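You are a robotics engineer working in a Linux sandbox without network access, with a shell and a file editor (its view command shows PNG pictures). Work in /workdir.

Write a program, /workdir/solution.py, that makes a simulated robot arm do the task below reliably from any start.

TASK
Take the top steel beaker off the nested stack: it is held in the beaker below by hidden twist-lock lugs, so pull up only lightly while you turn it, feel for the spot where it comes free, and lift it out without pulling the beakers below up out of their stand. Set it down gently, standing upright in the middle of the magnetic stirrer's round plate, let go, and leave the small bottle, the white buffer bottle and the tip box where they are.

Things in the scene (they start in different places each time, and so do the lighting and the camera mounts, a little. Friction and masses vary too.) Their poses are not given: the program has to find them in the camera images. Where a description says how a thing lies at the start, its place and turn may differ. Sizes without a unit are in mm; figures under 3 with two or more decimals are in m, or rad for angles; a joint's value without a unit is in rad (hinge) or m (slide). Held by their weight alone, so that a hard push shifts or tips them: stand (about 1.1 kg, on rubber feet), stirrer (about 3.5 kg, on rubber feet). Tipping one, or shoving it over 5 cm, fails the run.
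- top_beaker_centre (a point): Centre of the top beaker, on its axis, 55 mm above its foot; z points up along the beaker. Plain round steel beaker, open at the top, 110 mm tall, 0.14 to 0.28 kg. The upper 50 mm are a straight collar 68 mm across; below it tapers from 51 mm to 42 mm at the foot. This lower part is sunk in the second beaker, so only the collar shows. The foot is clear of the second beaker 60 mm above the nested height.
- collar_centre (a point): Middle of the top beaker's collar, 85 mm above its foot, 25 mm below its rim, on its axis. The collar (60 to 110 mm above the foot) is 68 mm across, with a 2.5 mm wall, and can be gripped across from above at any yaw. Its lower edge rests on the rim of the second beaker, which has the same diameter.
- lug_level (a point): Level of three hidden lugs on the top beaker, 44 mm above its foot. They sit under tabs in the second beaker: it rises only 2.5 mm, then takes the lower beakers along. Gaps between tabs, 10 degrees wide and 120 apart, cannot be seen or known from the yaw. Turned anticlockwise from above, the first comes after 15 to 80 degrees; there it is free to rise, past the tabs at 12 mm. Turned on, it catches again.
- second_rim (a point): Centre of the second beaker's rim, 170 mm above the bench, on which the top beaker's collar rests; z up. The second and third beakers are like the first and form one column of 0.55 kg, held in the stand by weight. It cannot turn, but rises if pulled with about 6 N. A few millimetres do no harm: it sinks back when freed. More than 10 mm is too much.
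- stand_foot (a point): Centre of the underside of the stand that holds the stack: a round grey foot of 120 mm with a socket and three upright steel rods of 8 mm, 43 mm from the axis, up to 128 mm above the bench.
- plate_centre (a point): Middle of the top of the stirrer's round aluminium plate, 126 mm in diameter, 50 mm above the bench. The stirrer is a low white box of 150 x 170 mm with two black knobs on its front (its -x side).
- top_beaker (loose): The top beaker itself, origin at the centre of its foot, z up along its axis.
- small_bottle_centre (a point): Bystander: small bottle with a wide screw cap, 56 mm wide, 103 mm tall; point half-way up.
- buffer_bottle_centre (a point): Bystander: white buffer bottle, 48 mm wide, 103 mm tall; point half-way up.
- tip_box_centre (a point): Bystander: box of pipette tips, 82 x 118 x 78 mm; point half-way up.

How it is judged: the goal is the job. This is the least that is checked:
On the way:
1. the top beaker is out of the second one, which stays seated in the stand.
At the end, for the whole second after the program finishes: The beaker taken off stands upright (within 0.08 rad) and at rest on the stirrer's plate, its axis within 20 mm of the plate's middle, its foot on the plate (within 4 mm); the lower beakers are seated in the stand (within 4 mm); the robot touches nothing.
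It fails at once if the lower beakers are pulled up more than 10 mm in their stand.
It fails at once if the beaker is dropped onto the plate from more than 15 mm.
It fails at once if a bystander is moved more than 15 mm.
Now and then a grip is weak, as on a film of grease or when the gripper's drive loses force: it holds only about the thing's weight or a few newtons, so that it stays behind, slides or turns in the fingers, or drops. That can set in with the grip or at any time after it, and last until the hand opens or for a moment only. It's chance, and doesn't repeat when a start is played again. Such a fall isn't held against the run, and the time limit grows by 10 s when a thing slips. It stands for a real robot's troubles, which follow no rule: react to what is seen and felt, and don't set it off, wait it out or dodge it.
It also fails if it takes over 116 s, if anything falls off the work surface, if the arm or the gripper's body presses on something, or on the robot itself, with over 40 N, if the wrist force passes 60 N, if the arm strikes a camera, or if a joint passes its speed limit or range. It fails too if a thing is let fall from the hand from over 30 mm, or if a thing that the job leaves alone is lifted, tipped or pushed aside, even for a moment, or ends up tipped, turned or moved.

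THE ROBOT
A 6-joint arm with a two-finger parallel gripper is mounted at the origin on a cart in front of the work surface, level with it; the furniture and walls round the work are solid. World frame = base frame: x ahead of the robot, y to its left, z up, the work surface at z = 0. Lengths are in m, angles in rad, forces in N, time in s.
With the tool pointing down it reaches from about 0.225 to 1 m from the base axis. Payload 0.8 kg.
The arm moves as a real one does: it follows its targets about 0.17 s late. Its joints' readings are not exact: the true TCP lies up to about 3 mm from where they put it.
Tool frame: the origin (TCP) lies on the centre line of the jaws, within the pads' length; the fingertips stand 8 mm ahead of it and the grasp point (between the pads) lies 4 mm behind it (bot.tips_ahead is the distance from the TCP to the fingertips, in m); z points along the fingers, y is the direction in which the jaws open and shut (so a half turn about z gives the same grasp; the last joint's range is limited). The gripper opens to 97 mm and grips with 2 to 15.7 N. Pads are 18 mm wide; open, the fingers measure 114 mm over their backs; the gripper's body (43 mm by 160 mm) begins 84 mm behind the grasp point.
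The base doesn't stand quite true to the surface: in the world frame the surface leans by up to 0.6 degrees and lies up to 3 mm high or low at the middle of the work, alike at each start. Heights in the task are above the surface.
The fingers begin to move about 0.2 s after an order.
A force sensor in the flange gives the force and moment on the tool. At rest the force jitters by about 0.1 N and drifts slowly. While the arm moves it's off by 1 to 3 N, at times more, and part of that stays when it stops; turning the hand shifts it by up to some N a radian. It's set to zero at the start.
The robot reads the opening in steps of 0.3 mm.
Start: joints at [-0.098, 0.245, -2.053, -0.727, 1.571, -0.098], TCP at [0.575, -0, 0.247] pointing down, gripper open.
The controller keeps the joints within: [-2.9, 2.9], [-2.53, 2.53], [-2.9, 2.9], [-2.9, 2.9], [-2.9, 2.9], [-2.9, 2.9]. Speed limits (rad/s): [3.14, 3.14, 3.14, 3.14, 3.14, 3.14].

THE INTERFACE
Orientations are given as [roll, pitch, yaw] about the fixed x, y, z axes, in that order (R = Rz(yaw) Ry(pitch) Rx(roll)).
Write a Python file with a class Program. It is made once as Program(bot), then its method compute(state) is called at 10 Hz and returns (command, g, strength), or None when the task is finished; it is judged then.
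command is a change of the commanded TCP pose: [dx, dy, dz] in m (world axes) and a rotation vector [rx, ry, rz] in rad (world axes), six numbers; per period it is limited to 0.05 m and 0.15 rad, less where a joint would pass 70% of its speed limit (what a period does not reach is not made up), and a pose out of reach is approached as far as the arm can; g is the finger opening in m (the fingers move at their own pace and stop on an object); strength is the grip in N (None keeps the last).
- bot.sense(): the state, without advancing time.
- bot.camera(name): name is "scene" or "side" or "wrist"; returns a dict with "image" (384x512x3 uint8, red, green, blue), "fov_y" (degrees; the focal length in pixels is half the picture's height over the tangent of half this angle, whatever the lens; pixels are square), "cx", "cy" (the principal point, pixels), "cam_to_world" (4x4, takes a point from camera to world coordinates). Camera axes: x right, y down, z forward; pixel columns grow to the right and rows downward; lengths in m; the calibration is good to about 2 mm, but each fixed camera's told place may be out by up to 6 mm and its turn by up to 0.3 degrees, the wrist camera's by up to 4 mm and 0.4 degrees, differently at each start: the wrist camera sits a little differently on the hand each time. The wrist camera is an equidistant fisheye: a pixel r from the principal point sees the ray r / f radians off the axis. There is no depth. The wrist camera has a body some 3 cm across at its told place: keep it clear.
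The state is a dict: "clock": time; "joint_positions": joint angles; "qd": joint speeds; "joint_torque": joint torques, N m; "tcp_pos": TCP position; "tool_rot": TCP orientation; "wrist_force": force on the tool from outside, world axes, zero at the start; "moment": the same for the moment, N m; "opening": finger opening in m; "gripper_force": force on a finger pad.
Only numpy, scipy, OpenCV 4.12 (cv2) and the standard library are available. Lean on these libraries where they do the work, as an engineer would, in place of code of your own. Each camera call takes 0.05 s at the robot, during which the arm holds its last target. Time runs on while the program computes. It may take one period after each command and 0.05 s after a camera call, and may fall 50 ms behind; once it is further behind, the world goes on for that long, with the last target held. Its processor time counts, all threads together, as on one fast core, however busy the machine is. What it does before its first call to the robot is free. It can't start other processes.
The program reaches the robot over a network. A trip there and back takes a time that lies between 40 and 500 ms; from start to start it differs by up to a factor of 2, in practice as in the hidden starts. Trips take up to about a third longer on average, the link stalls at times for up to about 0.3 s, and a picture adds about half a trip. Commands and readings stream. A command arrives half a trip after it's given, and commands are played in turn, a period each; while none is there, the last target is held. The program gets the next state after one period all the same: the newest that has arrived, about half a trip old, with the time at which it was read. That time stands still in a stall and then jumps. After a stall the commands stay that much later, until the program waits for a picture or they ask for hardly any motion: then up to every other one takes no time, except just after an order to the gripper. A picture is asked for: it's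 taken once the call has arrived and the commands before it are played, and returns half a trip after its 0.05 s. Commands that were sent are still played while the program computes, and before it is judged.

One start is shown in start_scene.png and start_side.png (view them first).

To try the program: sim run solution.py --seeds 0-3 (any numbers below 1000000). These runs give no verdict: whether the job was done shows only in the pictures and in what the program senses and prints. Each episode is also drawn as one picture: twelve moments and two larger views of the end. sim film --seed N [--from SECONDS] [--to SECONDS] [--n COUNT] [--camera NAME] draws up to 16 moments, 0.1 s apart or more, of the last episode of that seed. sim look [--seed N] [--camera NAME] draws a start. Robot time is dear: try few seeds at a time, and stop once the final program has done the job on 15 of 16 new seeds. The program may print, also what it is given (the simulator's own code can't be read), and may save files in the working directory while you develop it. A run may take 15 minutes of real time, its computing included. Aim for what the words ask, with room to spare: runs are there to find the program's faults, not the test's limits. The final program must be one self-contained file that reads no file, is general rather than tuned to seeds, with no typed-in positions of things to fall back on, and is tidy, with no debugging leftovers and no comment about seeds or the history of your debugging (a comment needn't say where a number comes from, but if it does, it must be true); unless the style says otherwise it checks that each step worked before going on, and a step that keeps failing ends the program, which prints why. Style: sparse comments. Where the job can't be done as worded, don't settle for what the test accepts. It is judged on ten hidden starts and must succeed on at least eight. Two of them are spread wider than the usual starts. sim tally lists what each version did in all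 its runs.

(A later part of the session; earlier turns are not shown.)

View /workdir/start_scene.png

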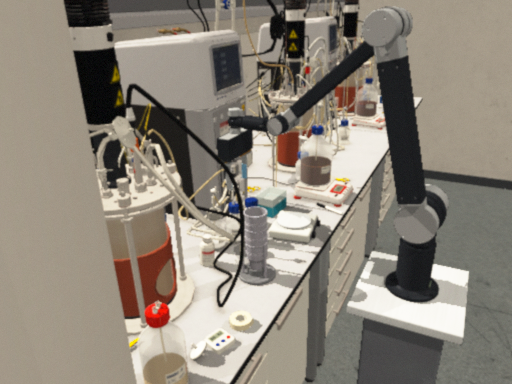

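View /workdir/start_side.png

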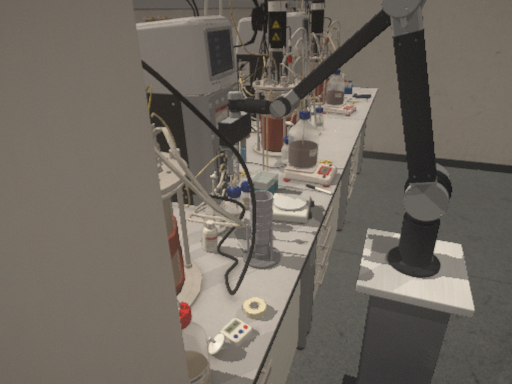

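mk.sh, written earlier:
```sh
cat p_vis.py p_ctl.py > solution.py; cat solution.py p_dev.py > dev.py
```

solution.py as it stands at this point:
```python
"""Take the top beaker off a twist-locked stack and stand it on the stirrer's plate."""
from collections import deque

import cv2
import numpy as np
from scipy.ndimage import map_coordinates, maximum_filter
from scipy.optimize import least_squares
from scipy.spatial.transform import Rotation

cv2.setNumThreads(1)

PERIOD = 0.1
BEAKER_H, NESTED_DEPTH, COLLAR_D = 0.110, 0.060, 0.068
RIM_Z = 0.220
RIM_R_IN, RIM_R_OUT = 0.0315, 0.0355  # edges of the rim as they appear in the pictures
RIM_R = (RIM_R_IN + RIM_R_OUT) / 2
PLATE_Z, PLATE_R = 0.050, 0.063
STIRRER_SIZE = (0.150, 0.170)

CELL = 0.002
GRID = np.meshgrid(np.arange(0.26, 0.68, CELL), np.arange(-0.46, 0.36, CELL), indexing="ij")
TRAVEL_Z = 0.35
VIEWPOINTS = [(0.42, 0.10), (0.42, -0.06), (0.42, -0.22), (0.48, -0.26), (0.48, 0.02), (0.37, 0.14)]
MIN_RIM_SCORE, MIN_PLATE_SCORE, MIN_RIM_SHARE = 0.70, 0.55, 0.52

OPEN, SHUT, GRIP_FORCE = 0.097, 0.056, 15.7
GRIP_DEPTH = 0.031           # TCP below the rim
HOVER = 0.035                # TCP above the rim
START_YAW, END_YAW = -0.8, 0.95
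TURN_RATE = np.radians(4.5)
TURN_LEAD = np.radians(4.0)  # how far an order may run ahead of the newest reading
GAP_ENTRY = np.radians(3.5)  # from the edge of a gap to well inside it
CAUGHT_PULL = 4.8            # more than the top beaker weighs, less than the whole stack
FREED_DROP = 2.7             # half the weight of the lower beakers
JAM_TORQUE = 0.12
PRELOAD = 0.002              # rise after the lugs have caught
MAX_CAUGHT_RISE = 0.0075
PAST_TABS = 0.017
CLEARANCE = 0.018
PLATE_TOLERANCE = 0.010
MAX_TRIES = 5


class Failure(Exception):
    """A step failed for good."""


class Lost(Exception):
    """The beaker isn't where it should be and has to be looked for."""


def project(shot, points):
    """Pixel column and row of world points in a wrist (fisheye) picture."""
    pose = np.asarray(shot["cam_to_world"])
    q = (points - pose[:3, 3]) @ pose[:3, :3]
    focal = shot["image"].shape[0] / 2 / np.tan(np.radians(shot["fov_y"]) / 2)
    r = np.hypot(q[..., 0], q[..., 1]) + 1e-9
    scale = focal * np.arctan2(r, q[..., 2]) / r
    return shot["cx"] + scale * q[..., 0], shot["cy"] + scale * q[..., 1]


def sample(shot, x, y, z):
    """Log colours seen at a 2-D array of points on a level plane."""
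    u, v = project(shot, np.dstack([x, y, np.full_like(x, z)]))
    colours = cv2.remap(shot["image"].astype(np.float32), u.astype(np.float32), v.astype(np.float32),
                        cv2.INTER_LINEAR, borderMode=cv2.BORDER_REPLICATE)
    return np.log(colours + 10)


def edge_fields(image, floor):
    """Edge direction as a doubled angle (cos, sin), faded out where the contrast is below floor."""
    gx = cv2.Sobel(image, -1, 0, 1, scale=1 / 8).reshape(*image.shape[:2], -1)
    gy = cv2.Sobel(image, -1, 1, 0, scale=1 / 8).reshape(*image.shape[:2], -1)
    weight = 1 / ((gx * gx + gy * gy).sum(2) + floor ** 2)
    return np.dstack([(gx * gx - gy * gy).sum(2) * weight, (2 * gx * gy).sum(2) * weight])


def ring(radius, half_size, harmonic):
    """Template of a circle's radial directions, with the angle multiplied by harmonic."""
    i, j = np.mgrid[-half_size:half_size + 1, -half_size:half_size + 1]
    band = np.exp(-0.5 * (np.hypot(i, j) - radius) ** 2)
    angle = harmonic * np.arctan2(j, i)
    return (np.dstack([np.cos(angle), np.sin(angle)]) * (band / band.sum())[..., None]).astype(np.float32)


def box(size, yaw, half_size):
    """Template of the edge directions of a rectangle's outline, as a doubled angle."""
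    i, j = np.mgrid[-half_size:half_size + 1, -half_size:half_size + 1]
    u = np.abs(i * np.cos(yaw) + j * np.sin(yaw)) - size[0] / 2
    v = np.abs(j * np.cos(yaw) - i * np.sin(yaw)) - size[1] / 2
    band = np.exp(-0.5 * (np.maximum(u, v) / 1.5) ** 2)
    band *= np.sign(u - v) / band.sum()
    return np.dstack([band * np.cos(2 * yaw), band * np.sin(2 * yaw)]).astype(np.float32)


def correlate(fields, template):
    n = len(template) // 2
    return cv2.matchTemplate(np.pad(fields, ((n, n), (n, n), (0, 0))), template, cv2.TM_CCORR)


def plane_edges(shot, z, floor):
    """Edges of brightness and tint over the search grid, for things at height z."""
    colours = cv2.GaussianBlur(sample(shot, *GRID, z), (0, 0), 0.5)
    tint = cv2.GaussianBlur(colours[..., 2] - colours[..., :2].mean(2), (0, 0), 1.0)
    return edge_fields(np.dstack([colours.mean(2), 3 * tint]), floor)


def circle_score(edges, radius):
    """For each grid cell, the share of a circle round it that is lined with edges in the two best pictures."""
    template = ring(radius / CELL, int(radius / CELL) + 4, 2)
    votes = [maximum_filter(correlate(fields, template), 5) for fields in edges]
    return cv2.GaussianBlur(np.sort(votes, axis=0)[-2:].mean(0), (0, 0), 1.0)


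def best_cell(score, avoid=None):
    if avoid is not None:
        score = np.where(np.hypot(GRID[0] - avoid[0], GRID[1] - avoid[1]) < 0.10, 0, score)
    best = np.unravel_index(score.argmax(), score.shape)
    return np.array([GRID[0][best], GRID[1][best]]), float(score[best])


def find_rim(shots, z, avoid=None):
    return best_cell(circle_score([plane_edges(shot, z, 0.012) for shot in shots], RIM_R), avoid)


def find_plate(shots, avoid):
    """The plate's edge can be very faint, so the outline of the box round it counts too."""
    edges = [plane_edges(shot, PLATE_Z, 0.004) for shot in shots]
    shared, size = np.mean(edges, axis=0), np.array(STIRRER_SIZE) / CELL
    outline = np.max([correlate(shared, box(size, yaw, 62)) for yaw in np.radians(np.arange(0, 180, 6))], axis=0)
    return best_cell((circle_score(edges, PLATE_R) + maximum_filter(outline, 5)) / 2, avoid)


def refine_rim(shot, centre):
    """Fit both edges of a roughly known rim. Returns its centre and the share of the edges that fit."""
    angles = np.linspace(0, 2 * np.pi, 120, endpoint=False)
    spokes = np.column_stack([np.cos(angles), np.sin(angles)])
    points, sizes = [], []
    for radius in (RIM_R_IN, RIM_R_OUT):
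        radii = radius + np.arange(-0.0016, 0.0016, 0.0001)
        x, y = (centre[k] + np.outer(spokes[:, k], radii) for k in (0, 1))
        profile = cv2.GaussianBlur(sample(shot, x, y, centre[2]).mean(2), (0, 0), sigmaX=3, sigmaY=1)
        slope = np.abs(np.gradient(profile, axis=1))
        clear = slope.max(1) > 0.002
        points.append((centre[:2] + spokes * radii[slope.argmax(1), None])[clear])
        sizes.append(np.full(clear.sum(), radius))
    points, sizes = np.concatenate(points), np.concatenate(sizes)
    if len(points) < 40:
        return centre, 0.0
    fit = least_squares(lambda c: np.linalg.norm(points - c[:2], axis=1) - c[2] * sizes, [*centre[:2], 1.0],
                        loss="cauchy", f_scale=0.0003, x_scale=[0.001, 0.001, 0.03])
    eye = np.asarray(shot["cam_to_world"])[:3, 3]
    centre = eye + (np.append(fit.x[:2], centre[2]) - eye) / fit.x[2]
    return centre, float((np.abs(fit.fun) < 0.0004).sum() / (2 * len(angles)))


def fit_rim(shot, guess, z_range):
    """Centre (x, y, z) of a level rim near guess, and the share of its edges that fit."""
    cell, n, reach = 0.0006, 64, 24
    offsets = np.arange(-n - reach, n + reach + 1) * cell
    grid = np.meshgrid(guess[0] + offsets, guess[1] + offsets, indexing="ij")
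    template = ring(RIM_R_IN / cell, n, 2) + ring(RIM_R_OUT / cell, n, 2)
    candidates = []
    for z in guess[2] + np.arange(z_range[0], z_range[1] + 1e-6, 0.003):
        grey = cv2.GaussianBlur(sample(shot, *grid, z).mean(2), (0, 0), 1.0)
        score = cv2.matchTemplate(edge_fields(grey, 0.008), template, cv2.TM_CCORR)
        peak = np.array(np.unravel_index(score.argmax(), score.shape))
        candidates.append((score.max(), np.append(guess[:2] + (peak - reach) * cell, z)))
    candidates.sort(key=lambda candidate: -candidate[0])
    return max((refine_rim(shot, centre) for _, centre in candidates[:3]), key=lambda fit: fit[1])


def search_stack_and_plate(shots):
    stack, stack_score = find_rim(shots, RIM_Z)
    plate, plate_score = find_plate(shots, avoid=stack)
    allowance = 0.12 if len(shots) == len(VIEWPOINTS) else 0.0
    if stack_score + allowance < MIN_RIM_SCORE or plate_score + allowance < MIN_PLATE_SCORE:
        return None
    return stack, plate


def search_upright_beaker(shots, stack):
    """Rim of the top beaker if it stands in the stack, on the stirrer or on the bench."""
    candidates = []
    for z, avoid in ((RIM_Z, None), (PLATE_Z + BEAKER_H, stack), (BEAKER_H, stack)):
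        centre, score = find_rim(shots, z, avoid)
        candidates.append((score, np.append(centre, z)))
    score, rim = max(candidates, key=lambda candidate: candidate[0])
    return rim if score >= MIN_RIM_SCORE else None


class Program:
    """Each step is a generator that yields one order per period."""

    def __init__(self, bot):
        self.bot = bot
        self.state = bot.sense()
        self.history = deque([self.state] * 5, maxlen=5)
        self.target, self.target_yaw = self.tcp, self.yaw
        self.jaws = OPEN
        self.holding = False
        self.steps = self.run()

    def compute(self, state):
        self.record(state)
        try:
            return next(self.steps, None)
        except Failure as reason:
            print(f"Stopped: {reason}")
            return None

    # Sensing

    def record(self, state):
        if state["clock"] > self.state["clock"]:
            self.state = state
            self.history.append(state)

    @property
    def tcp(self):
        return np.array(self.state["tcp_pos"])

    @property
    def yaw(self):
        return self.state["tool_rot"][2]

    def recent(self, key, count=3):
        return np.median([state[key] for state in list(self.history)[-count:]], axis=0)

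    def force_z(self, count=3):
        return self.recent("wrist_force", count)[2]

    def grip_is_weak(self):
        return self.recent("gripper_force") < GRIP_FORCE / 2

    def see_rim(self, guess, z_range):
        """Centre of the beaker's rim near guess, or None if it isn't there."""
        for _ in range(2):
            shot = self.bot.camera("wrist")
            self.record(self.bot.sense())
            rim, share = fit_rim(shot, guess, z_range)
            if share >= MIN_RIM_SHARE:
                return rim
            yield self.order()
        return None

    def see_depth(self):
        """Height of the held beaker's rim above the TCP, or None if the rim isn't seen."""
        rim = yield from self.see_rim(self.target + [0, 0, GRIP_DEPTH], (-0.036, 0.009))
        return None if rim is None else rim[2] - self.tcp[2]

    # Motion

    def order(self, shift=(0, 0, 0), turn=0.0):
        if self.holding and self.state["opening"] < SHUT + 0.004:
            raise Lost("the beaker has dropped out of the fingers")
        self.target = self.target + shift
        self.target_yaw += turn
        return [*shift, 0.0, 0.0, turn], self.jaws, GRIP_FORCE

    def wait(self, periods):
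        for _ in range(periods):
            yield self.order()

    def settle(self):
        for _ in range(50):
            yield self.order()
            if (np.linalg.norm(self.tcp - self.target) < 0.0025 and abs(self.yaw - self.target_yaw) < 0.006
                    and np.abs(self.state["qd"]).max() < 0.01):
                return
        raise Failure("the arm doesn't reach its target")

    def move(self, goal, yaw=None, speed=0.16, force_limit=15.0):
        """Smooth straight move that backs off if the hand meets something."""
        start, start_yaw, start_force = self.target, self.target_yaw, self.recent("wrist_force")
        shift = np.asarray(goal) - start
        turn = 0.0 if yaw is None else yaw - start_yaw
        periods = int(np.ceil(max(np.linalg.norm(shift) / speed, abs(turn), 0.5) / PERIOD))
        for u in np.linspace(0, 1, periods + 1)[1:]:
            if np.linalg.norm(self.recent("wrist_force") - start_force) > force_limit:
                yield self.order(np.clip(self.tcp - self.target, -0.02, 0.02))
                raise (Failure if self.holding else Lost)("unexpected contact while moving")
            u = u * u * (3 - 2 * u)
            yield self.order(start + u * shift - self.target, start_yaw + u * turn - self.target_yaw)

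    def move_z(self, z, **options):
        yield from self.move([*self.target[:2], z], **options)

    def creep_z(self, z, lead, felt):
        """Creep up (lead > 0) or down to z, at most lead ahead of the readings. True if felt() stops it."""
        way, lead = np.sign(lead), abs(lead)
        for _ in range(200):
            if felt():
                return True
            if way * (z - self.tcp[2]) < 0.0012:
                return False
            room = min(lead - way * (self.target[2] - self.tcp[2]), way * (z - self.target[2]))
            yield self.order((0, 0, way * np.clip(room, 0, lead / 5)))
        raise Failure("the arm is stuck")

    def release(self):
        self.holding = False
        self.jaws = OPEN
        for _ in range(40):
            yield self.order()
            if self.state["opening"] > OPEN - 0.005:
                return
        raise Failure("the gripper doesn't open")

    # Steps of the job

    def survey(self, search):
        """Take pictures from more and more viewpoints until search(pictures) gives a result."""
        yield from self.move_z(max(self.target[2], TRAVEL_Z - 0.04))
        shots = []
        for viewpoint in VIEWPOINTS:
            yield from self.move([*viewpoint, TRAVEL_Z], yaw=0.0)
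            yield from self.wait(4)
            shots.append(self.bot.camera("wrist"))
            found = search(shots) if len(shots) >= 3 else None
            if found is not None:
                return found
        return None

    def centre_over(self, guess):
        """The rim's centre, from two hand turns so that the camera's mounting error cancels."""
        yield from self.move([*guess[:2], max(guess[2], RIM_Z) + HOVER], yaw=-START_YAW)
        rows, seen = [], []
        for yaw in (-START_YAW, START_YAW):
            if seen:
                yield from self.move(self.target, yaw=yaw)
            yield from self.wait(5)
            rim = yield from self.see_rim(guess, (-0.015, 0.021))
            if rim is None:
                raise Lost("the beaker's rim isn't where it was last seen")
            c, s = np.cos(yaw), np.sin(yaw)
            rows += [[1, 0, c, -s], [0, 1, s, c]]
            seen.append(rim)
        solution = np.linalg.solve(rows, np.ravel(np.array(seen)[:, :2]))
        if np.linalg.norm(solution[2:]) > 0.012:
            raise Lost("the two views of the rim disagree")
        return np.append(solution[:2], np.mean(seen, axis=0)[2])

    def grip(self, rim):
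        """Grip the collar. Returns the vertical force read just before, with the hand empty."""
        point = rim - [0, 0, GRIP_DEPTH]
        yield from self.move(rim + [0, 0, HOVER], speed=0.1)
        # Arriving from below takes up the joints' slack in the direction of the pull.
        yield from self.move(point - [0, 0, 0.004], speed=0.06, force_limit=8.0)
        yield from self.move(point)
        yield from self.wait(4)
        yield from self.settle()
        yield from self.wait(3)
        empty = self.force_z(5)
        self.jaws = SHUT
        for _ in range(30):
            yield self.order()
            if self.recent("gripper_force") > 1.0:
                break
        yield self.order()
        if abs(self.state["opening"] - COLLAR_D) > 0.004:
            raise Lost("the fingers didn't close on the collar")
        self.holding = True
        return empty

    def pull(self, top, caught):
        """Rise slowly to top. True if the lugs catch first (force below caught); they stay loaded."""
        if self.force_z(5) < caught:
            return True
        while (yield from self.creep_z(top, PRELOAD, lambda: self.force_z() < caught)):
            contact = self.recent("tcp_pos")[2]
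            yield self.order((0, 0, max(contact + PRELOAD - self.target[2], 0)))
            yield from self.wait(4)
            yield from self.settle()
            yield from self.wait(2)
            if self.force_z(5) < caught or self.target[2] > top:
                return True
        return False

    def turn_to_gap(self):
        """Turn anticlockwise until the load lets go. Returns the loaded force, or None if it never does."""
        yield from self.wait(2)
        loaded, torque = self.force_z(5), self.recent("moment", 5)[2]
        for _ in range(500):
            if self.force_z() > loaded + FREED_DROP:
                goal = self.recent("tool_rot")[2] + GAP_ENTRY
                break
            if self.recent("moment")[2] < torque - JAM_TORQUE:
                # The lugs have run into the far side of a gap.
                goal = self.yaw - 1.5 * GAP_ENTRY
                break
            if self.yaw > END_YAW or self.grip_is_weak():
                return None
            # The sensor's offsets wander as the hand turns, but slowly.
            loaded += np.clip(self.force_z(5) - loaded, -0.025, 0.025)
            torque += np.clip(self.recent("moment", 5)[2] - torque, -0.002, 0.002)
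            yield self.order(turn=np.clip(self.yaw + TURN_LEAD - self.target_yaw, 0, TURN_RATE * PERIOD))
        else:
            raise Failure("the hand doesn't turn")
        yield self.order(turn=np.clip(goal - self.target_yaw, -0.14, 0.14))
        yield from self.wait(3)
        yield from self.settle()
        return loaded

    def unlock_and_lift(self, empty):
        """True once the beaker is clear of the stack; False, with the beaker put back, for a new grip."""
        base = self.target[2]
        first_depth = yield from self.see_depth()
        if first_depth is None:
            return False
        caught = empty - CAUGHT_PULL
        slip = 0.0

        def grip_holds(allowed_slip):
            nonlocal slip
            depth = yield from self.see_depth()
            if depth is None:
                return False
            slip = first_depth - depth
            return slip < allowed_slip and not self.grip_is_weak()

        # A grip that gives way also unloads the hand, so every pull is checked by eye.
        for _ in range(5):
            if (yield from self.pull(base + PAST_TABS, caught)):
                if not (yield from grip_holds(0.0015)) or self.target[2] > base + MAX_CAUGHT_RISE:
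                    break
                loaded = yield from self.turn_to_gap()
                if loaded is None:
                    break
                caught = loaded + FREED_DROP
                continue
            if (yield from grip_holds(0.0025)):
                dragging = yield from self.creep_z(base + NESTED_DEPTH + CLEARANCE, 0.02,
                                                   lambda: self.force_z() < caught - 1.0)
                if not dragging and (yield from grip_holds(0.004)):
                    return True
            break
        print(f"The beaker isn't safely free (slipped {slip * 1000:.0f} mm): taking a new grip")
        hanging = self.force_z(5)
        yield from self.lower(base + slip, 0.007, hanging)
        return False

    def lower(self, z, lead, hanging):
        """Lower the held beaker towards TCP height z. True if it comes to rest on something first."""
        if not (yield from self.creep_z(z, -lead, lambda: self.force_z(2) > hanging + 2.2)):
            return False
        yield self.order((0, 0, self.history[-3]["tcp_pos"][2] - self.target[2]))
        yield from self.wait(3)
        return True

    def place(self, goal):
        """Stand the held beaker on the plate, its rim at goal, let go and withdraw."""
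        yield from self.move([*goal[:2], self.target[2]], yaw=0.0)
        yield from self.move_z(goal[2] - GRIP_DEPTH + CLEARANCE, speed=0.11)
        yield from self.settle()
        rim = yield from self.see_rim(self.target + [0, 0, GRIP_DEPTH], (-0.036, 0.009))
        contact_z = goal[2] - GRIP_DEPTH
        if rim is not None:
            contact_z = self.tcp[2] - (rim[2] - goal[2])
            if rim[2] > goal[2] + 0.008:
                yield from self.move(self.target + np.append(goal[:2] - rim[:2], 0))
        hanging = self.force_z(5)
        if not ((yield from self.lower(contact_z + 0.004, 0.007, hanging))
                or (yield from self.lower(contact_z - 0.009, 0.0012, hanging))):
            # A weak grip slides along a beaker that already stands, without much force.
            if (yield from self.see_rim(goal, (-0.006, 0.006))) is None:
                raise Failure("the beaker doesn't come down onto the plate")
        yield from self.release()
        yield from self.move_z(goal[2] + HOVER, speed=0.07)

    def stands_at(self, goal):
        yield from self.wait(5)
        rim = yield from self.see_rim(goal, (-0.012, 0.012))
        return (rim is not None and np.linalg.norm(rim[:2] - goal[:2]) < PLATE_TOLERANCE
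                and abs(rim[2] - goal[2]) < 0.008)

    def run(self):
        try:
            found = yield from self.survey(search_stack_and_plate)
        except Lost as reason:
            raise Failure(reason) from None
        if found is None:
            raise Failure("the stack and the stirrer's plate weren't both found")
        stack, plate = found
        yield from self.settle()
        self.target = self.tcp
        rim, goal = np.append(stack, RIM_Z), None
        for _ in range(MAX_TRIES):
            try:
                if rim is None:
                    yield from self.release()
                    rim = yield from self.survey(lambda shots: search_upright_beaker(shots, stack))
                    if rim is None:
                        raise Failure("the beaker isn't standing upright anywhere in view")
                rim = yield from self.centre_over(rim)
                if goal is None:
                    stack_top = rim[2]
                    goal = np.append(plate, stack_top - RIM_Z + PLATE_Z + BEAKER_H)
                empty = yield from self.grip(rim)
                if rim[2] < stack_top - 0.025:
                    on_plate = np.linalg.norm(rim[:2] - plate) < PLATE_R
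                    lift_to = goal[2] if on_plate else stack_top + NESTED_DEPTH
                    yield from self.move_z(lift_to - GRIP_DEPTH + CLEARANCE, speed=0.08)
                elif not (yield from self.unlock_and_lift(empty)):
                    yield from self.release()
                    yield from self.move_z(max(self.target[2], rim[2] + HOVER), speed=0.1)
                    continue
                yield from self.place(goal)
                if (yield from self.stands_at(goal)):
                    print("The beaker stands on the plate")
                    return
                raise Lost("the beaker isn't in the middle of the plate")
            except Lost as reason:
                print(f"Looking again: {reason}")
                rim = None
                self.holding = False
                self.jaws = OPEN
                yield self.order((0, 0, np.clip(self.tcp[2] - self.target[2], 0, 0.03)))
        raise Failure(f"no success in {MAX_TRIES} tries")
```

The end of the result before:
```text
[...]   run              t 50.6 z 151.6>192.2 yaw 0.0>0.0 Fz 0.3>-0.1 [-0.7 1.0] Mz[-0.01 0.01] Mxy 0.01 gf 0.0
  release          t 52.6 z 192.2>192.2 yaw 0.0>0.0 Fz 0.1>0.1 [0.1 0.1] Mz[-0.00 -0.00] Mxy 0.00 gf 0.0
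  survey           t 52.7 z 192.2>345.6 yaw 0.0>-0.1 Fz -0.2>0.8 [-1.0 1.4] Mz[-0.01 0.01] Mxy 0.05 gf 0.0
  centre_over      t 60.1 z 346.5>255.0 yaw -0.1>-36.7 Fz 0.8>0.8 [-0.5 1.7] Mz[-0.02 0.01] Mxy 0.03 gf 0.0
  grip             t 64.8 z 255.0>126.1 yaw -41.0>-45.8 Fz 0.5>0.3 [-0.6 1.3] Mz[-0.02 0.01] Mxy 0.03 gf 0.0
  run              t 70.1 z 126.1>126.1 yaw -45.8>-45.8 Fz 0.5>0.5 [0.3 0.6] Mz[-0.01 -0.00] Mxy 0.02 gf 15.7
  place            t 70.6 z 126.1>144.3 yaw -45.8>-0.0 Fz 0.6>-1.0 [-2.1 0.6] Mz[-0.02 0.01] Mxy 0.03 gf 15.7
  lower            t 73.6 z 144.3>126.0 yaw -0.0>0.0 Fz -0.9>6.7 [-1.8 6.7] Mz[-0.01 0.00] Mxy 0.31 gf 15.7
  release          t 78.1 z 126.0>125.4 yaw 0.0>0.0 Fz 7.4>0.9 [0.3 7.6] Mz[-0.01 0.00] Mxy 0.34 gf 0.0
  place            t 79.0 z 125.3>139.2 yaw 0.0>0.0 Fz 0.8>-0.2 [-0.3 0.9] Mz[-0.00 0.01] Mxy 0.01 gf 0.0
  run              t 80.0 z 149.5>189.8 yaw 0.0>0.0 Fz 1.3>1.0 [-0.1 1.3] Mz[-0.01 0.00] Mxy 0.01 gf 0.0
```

```bash
cd /workdir; python3 - <<'E'
s=open('p_ctl.py').read()
def rep(a,b):
    global s
    assert s.count(a)==1,a
    s=s.replace(a,b)
rep('''    def see_depth(self):
        """Height of the held beaker's rim above the TCP, or None if the rim isn't seen."""
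        rim = yield from self.see_rim(self.target + [0, 0, GRIP_DEPTH], (-0.036, 0.009))
        return''','''    def see_held_rim(self):
        return (yield from self.see_rim(self.target + [0, 0, GRIP_DEPTH], (-0.036, 0.009)))

    def see_depth(self):
        """Height of the held beaker's rim above the TCP, or None if the rim isn't seen."""
        rim = yield from self.see_held_rim()
        return''')
rep('''        rim = yield from self.see_rim(self.target + [0, 0, GRIP_DEPTH], (-0.036, 0.009))
        contact_z''','''        rim = yield from self.see_held_rim()
        contact_z''')
rep('def pull(self, top, caught):','def pull(self, top, lead, caught):')
rep('self.creep_z(top, PRELOAD, lambda','self.creep_z(top, lead, lambda')
rep('''        for _ in range(5):
            if (yield from self.pull(base + PAST_TABS, caught)):''','''        for lead in (PRELOAD, 0.003, 0.003, 0.003):
            if (yield from self.pull(base + PAST_TABS, lead, caught)):''')
rep('''                if loaded is None:
                    break
                caught''','''                if loaded is None or self.grip_is_weak():
                    break
                caught''')
rep('grip_holds(0.0025)','grip_holds(0.003)')
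rep('''                rim = yield from self.centre_over(rim)
                if goal is None:
                    stack_top = rim[2]
                    goal = np.append(plate, stack_top - RIM_Z + PLATE_Z + BEAKER_H)
                empty = yield from self.grip(rim)
                if rim[2] < stack_top - 0.025:
                    on_plate = np.linalg.norm(rim[:2] - plate) < PLATE_R
                    lift_to = goal[2] if on_plate else stack_top + NESTED_DEPTH
''','''                nominal_z = rim[2]
                rim = yield from self.centre_over(rim)
                if goal is None:
                    goal = np.append(plate, PLATE_Z + BEAKER_H + rim[2] - nominal_z)
                empty = yield from self.grip(rim)
                if rim[2] < RIM_Z - 0.025:
                    on_plate = np.linalg.norm(rim[:2] - plate) < PLATE_R
                    lift_to = goal[2] if on_plate else RIM_Z + NESTED_DEPTH
''')
open('p_ctl.py','w').write(s)
E
sh mk.sh; sed -n 1,60p solution.py; sim run solution.py --seeds 100-107
```

```text
"""Take the top beaker off a twist-locked stack and stand it on the stirrer's plate."""
from collections import deque

import cv2
import numpy as np
from scipy.ndimage import map_coordinates, maximum_filter
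from scipy.optimize import least_squares
from scipy.spatial.transform import Rotation

cv2.setNumThreads(1)

PERIOD = 0.1
BEAKER_H, NESTED_DEPTH, COLLAR_D = 0.110, 0.060, 0.068
RIM_Z = 0.220
RIM_R_IN, RIM_R_OUT = 0.0315, 0.0355  # edges of the rim as they appear in the pictures
RIM_R = (RIM_R_IN + RIM_R_OUT) / 2
PLATE_Z, PLATE_R = 0.050, 0.063
STIRRER_SIZE = (0.150, 0.170)

CELL = 0.002
GRID = np.meshgrid(np.arange(0.26, 0.68, CELL), np.arange(-0.46, 0.36, CELL), indexing="ij")
TRAVEL_Z = 0.35
VIEWPOINTS = [(0.42, 0.10), (0.42, -0.06), (0.42, -0.22), (0.48, -0.26), (0.48, 0.02), (0.37, 0.14)]
MIN_RIM_SCORE, MIN_PLATE_SCORE, MIN_RIM_SHARE = 0.70, 0.55, 0.52

OPEN, SHUT, GRIP_FORCE = 0.097, 0.056, 15.7
GRIP_DEPTH = 0.031           # TCP below the rim
HOVER = 0.035                # TCP above the rim
START_YAW, END_YAW = -0.8, 0.95
TURN_RATE = np.radians(4.5)
TURN_LEAD = np.radians(4.0)  # how far an order may run ahead of the newest reading
GAP_ENTRY = np.radians(3.5)  # from the edge of a gap to well inside it
CAUGHT_PULL = 4.8            # more than the top beaker weighs, less than the whole stack
FREED_DROP = 2.7             # half the weight of the lower beakers
JAM_TORQUE = 0.12
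PRELOAD = 0.002              # rise after the lugs have caught
MAX_CAUGHT_RISE = 0.0075
PAST_TABS = 0.017
CLEARANCE = 0.018
PLATE_TOLERANCE = 0.010
MAX_TRIES = 5


class Failure(Exception):
    """A step failed for good."""


class Lost(Exception):
    """The beaker isn't where it should be and has to be looked for."""


def project(shot, points):
    """Pixel column and row of world points in a wrist (fisheye) picture."""
    pose = np.asarray(shot["cam_to_world"])
    q = (points - pose[:3, 3]) @ pose[:3, :3]
    focal = shot["image"].shape[0] / 2 / np.tan(np.radians(shot["fov_y"]) / 2)
    r = np.hypot(q[..., 0], q[..., 1]) + 1e-9
    scale = focal * np.arctan2(r, q[..., 2]) / r
    return shot["cx"] + scale * q[..., 0], shot["cy"] + scale * q[..., 1]

seed 100: ran (57.41 s, 0.87 s of it while the program computed)
  peaks (forces smoothed over 0.04 s; joint_speed as a share of its limit): {'wrist_N': 8.13, 'joint_speed': 0.47}
  printed:
    The beaker stands on the plate
seed 101: ran (49.32 s, 0.91 s of it while the program computed)
  peaks (forces smoothed over 0.04 s; joint_speed as a share of its limit): {'wrist_N': 8.14, 'joint_speed': 0.47}
  printed:
    The beaker stands on the plate
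seed 102: ran (59.18 s, 0.87 s of it while the program computed)
  peaks (forces smoothed over 0.04 s; joint_speed as a share of its limit): {'wrist_N': 7.35, 'joint_speed': 0.46}
  printed:
    The beaker stands on the plate
seed 103: ran (59.96 s, 1.2 s of it while the program computed)
  peaks (forces smoothed over 0.04 s; joint_speed as a share of its limit): {'wrist_N': 8.24, 'joint_speed': 0.5}
  printed:
    The beaker stands on the plate
seed 104: ran (64.64 s, 0.78 s of it while the program computed)
  peaks (forces smoothed over 0.04 s; joint_speed as a share of its limit): {'wrist_N': 9.4, 'joint_speed': 0.47}
  printed:
    The beaker stands on the plate
seed 105: ran (55.04 s, 0.82 s of it while the program computed)
  peaks (forces smoothed over 0.04 s; joint_speed as a share of its limit): {'wrist_N': 8.21, 'joint_speed': 0.47}
  printed:
    The beaker stands on the plate
seed 106: ran (54.58 s, 0.75 s of it while the program computed)
  peaks (forces smoothed over 0.04 s; joint_speed as a share of its limit): {'wrist_N': 8.15, 'joint_speed': 0.47}
  printed:
    The beaker stands on the plate
seed 107: ran (53.3 s, 0.78 s of it while the program computed)
  peaks (forces smoothed over 0.04 s; joint_speed as a share of its limit): {'wrist_N': 8.38, 'joint_speed': 0.47}
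  printed:
    The beaker stands on the plate
seed 100 drawn, picture: /workdir/pics/film_27_100.png
seed 101 drawn, picture: /workdir/pics/film_27_101.png
seed 102 drawn, picture: /workdir/pics/film_27_102.png
seed 103 drawn, picture: /workdir/pics/film_27_103.png
seed 104 drawn, picture: /workdir/pics/film_27_104.png
seed 105 drawn, picture: /workdir/pics/film_27_105.png
seed 106 drawn, picture: /workdir/pics/film_27_106.png
seed 107 drawn, picture: /workdir/pics/film_27_107.png
8 run
```

```bash
cd /workdir; cat > ends.py <<'E'
import cv2,numpy as np,sys
ims=[]
for f in sys.argv[1:]:
    im=cv2.imread(f)[675:]; ims.append(np.hstack([im[:,:600],cv2.resize(im[120:345,780:1030],(500,450))])[:450])
cv2.imwrite('m.png',np.vstack([np.hstack(ims[i:i+2]) for i in range(0,len(ims),2)]))
E
python3 ends.py pics/film_27_10*.png
```

View /workdir/m.png

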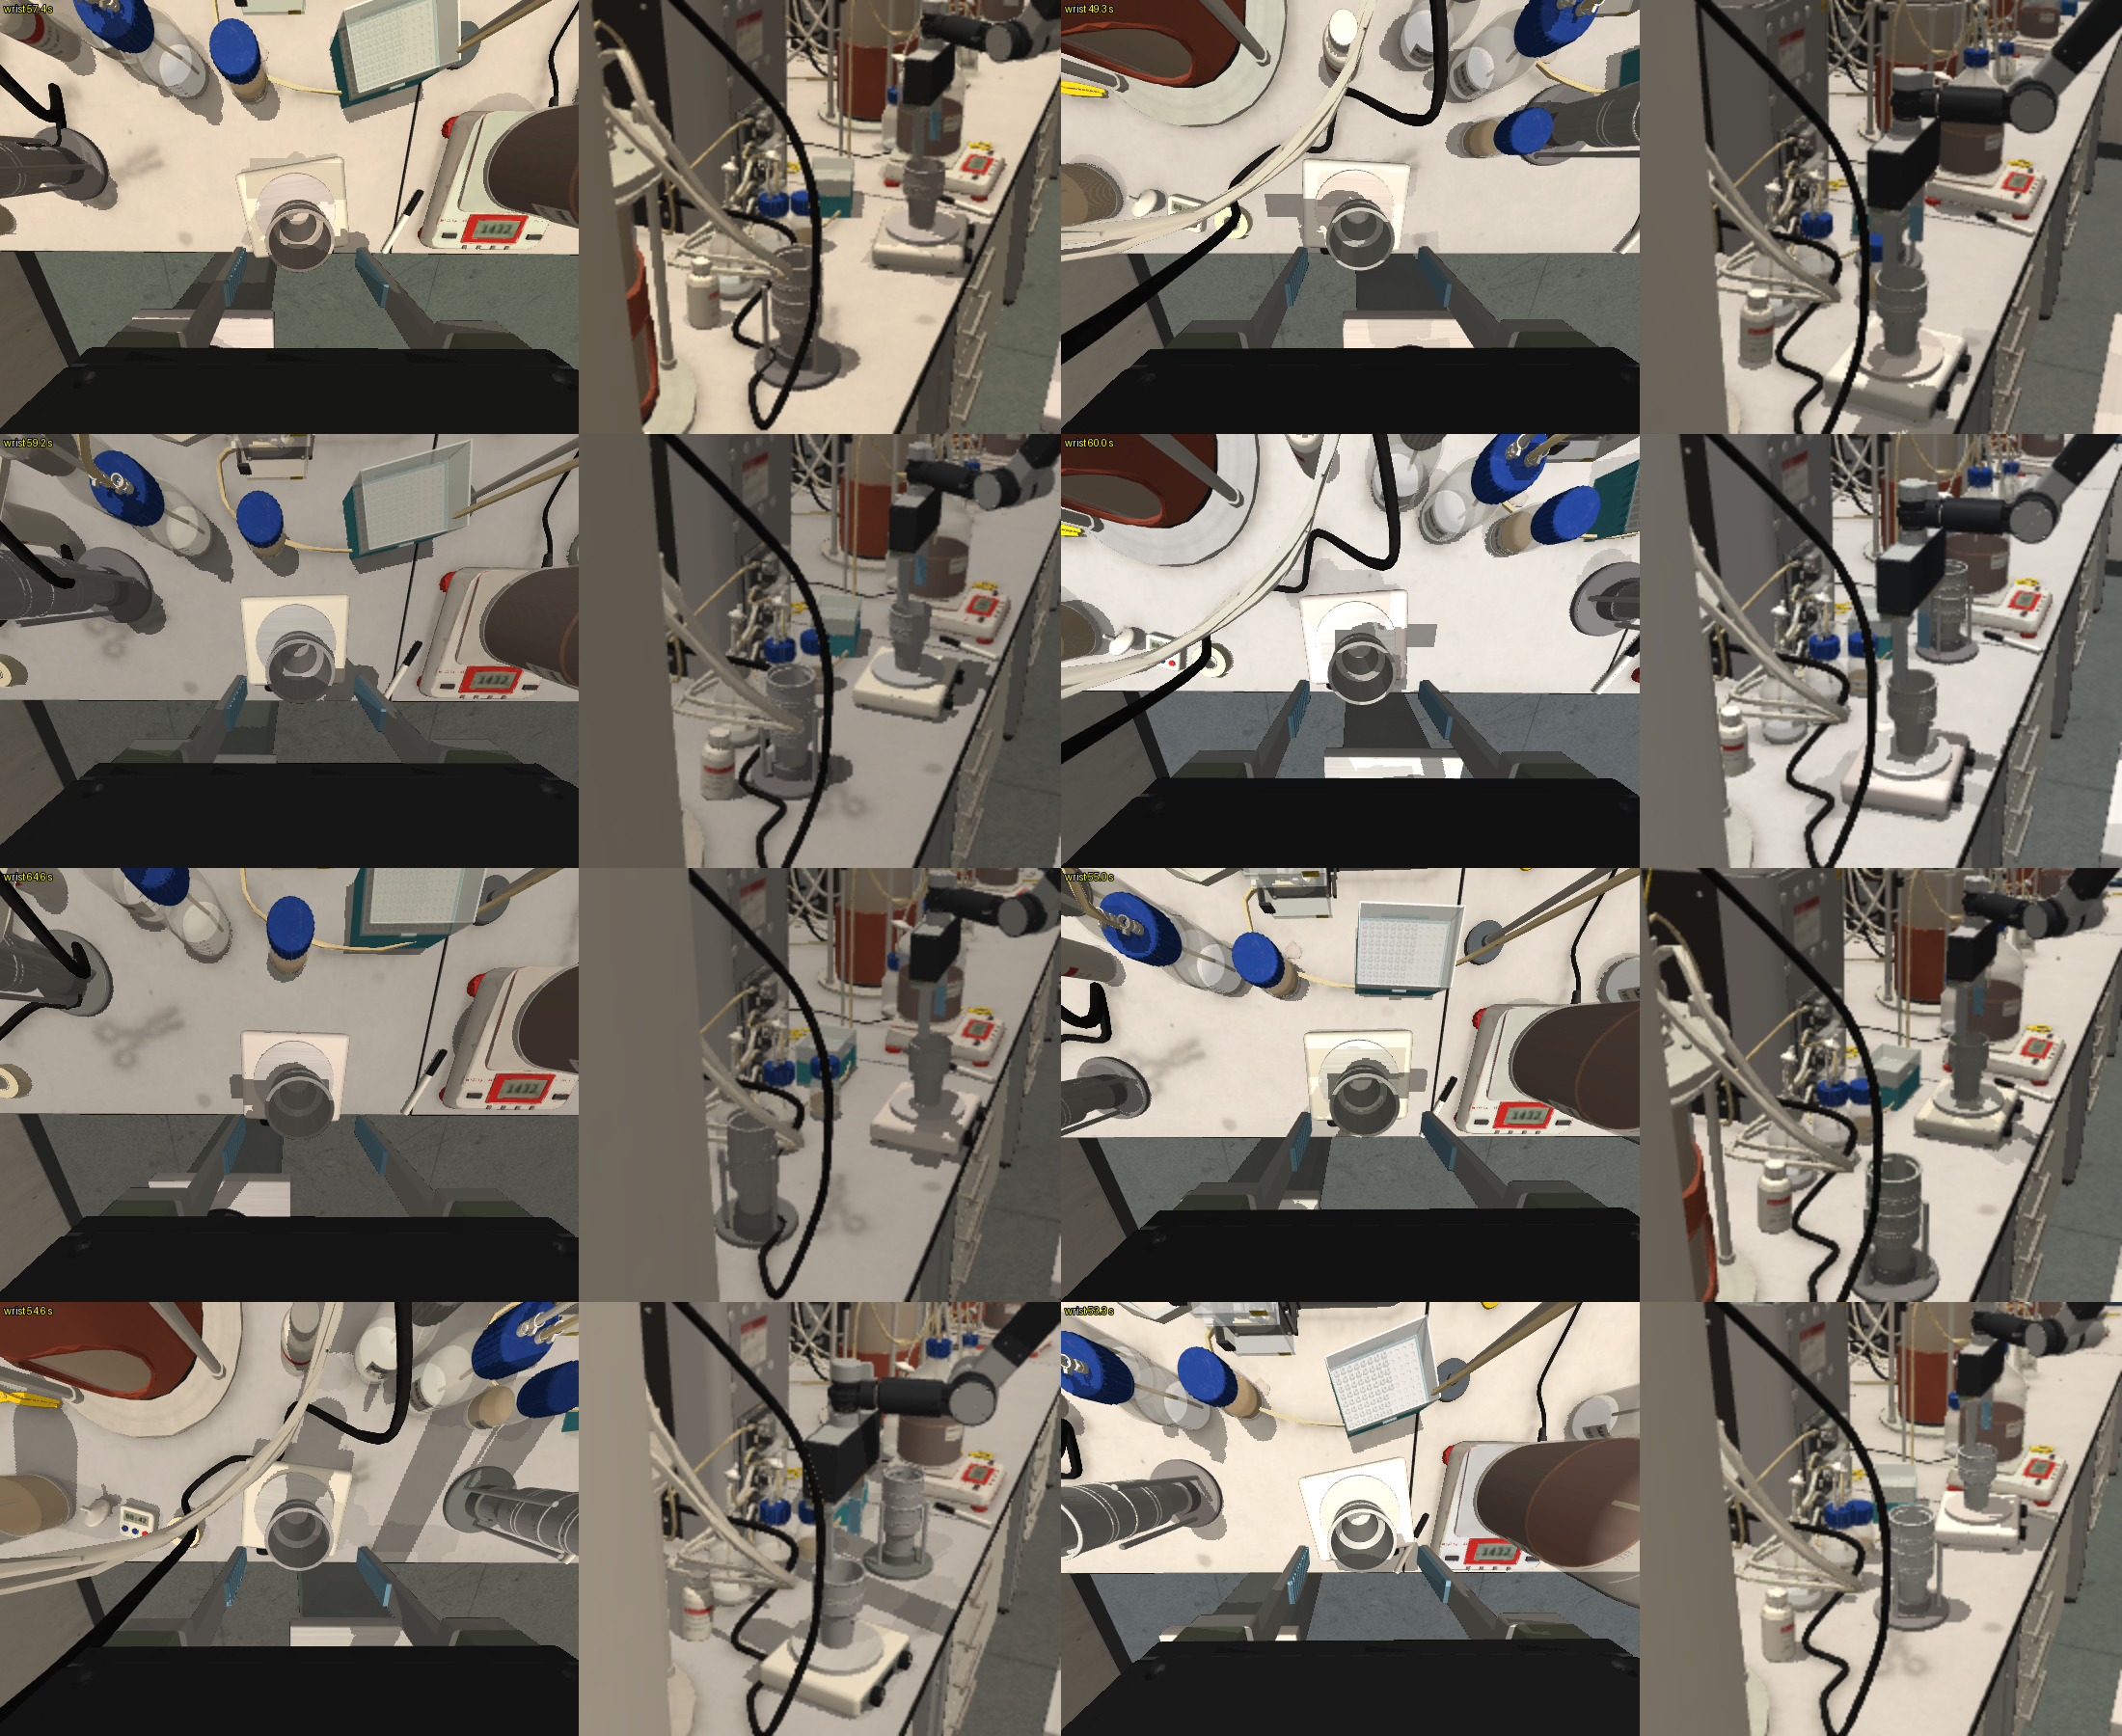

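```bash
cd /workdir; sed -i 's/import map_coordinates, maximum_filter/import maximum_filter/; /import Rotation/d' p_vis.py; sh mk.sh; grep -n 'Rotation\|map_coord' solution.py; sim run solution.py --seeds 108-115 | tee out.txt; python3 ends.py $(grep -o '/workdir/pics/film.*png' out.txt)
```

View /workdir/m.png

```text
seed 108: ran (58.92 s, 0.82 s of it while the program computed)
  peaks (forces smoothed over 0.04 s; joint_speed as a share of its limit): {'wrist_N': 8.28, 'joint_speed': 0.47}
  printed:
    The beaker stands on the plate
seed 109: ran (52.41 s, 0.81 s of it while the program computed)
  peaks (forces smoothed over 0.04 s; joint_speed as a share of its limit): {'wrist_N': 8.66, 'joint_speed': 0.52}
  printed:
    The beaker stands on the plate
seed 110: ran (58.75 s, 0.85 s of it while the program computed)
  peaks (forces smoothed over 0.04 s; joint_speed as a share of its limit): {'wrist_N': 8.02, 'joint_speed': 0.47}
  printed:
    The beaker stands on the plate
seed 111: ran (57.28 s, 0.83 s of it while the program computed)
  peaks (forces smoothed over 0.04 s; joint_speed as a share of its limit): {'wrist_N': 7.52, 'joint_speed': 0.47}
  printed:
    The beaker stands on the plate
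seed 112: ran (55.22 s, 0.8 s of it while the program computed)
  peaks (forces smoothed over 0.04 s; joint_speed as a share of its limit): {'wrist_N': 7.86, 'joint_speed': 0.47}
  printed:
    The beaker stands on the plate
seed 113: ran (54.43 s, 0.78 s of it while the program computed)
  peaks (forces smoothed over 0.04 s; joint_speed as a share of its limit): {'wrist_N': 7.95, 'joint_speed': 0.47}
  printed:
    The beaker stands on the plate
seed 114: ran (50.83 s, 0.8 s of it while the program computed)
  peaks (forces smoothed over 0.04 s; joint_speed as a share of its limit): {'wrist_N': 8.89, 'joint_speed': 0.46}
  printed:
    The beaker stands on the plate
seed 115: ran (50.87 s, 0.83 s of it while the program computed)
  peaks (forces smoothed over 0.04 s; joint_speed as a share of its limit): {'wrist_N': 8.61, 'joint_speed': 0.47}
  printed:
    The beaker stands on the plate
seed 108 drawn, picture: /workdir/pics/film_35_108.png
seed 109 drawn, picture: /workdir/pics/film_35_109.png
seed 110 drawn, picture: /workdir/pics/film_35_110.png
seed 111 drawn, picture: /workdir/pics/film_35_111.png
seed 112 drawn, picture: /workdir/pics/film_35_112.png
seed 113 drawn, picture: /workdir/pics/film_35_113.png
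seed 114 drawn, picture: /workdir/pics/film_35_114.png
seed 115 drawn, picture: /workdir/pics/film_35_115.png
8 run
```

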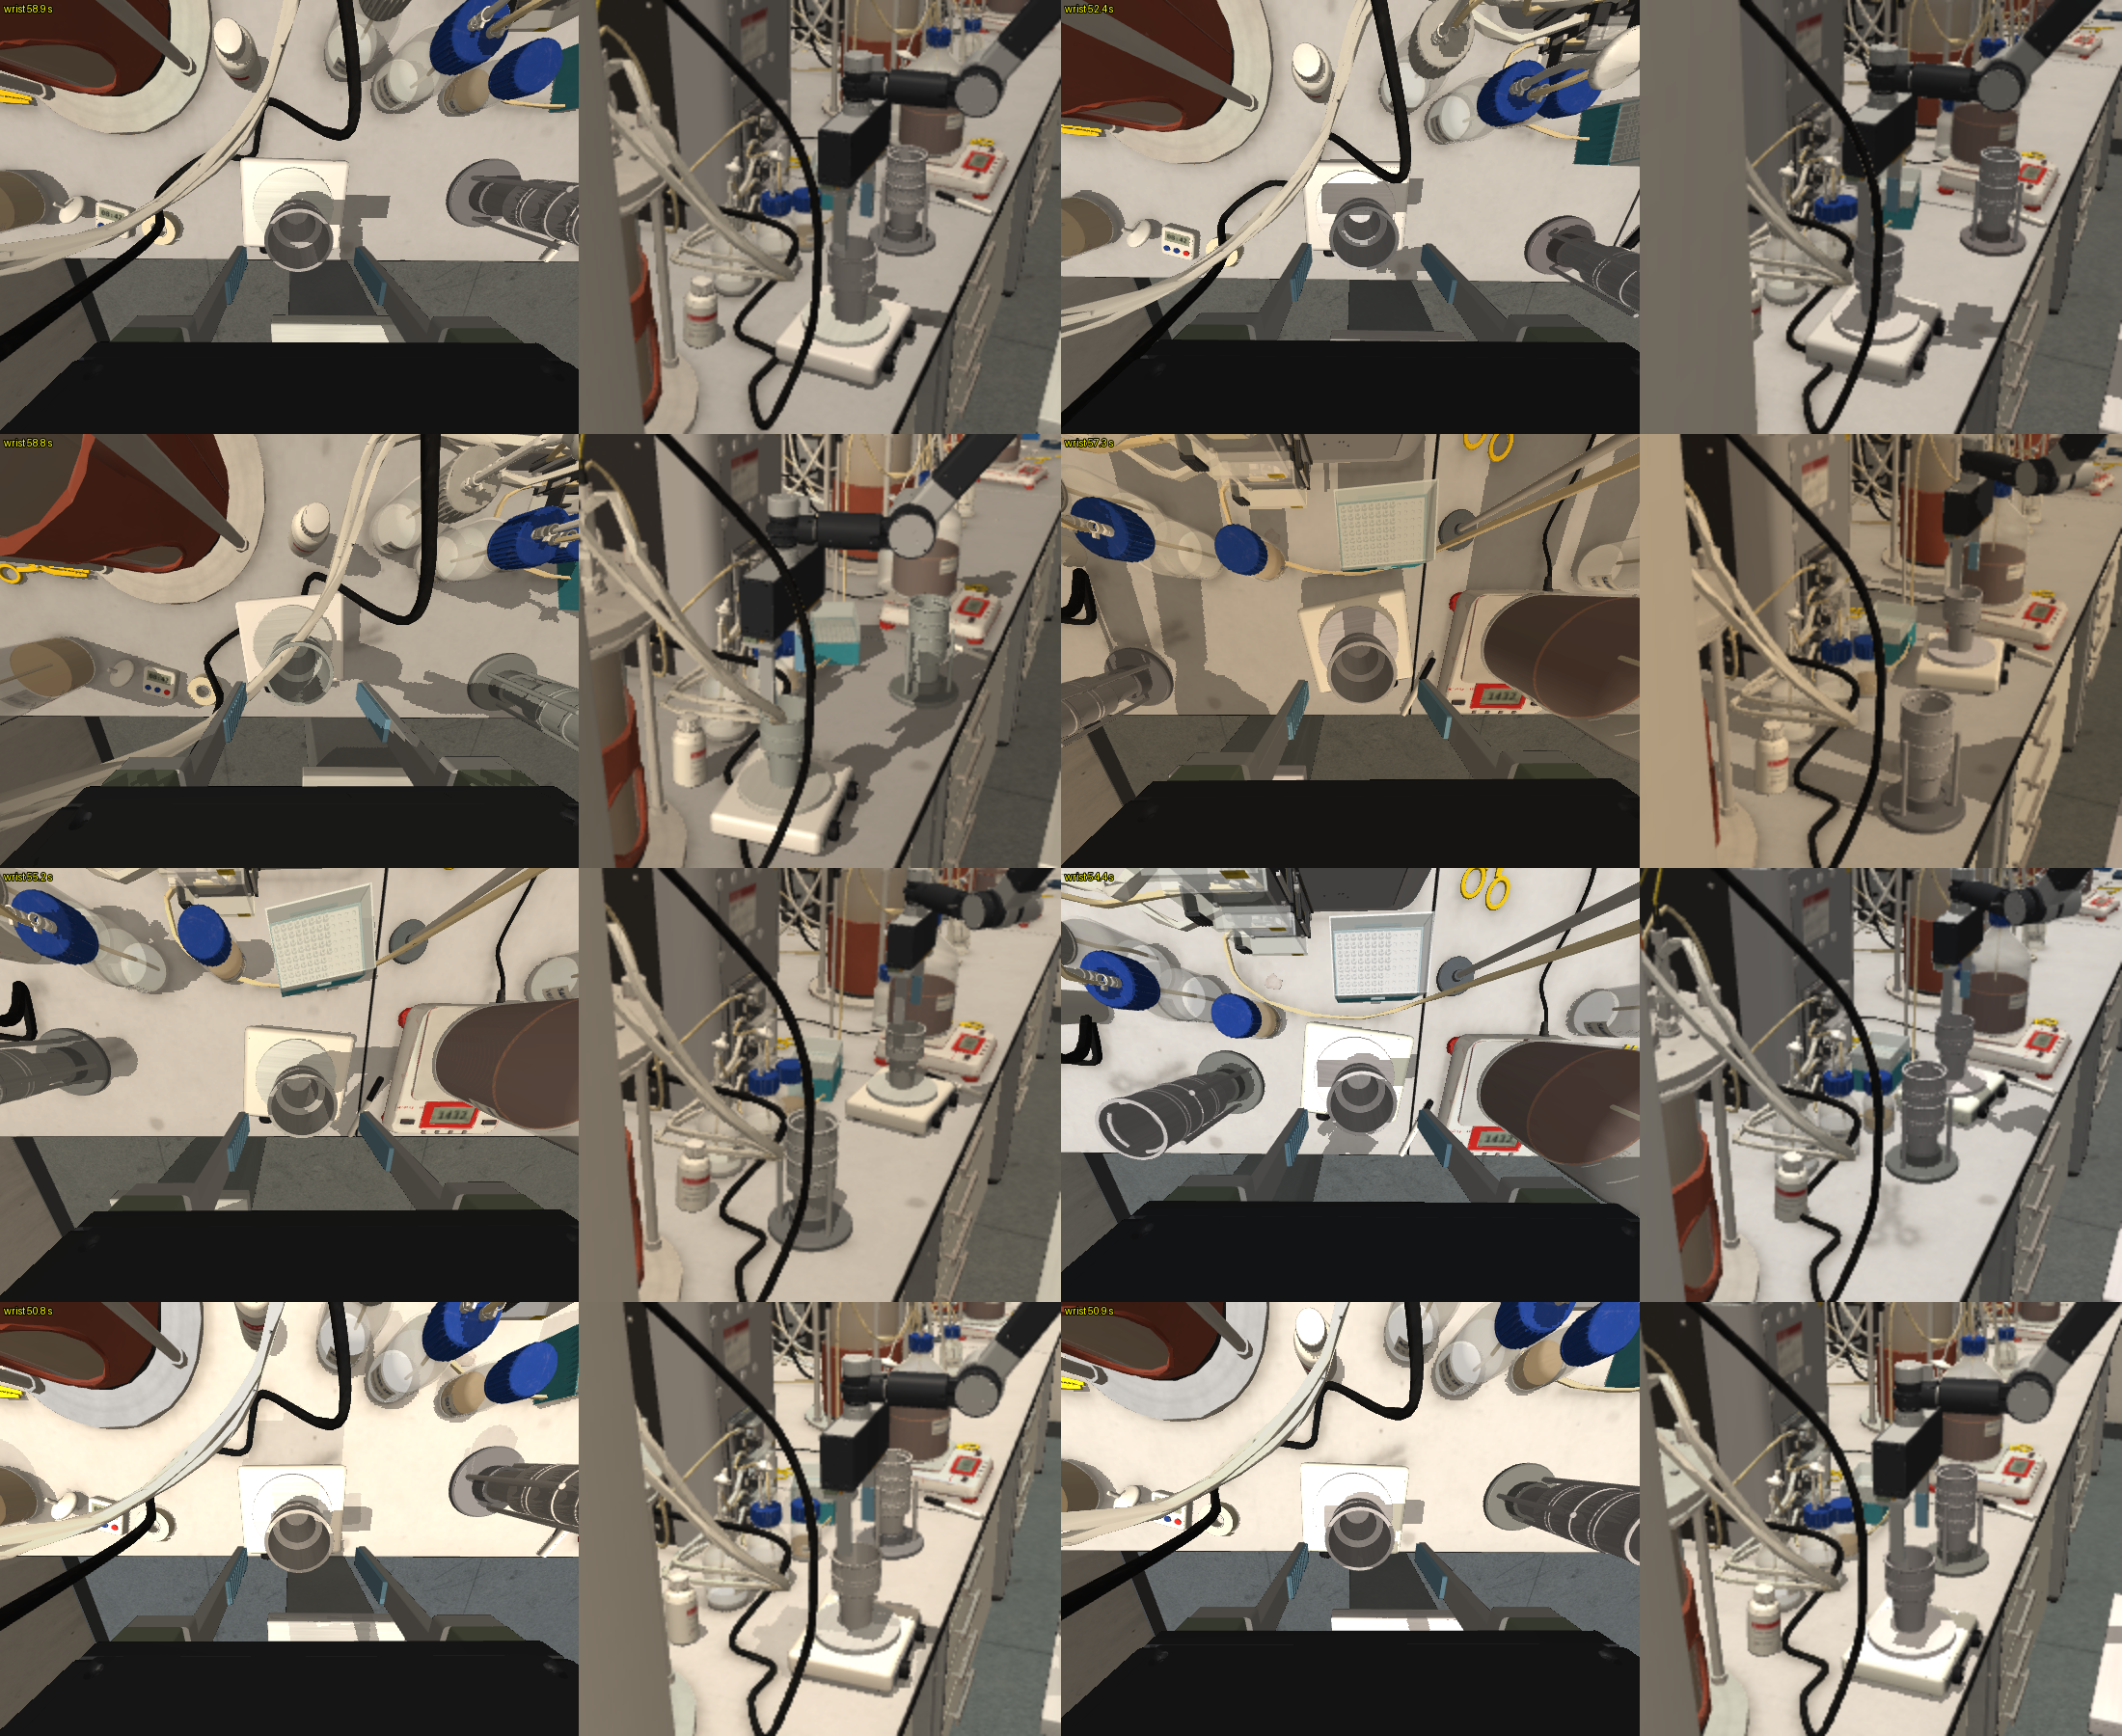

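```bash
cd /workdir; sim tally | tail -40; python3 -m py_compile solution.py; grep -n 'pickle\|open(\|seed' solution.py; wc -l solution.py; mkdir -p scratch; mv ex?.py dev*.py p_*.py t?.py inj.py vis.py pl.py rep.py ends.py mk.sh out.txt m*.png g?.png data scratch/; ls
```

```text
version 1, ex1.py: 4 runs, on seeds 0-3; peak wrist force 0 N, highest fall 0 mm, largest shift of a thing to be left alone 0 mm
version 2, ex2.py: 2 runs, on seeds 0-1; peak wrist force 9 N, highest fall 0 mm, largest shift of a thing to be left alone 3 mm
version 3, dev.py: 4 runs, on seeds 0-3; peak wrist force 15 N, highest fall 0 mm, largest shift of a thing to be left alone 0 mm
version 4, dev.py: 6 runs, on seeds 4-9; peak wrist force 10 N, highest fall 0 mm, largest shift of a thing to be left alone 2 mm
version 5, dev_weak.py: 1 runs, on seeds 4; peak wrist force 8 N, highest fall 0 mm, largest shift of a thing to be left alone 0 mm
version 6, dev_open.py: 1 runs, on seeds 10; peak wrist force 8 N, highest fall 5 mm, largest shift of a thing to be left alone 0 mm
version 7, dev_off.py: 1 runs, on seeds 11; peak wrist force 8 N, highest fall 0 mm, largest shift of a thing to be left alone 0 mm
version 8, solution.py: 8 runs, on seeds 100-107; peak wrist force 9 N, highest fall 0 mm, largest shift of a thing to be left alone 0 mm
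version 9, solution.py as it stands: 8 runs, on seeds 108-115; peak wrist force 9 N, highest fall 0 mm, largest shift of a thing to be left alone 0 mm
521 solution.py
__pycache__
pics
scratch
solution.py
start_scene.png
start_side.png
```

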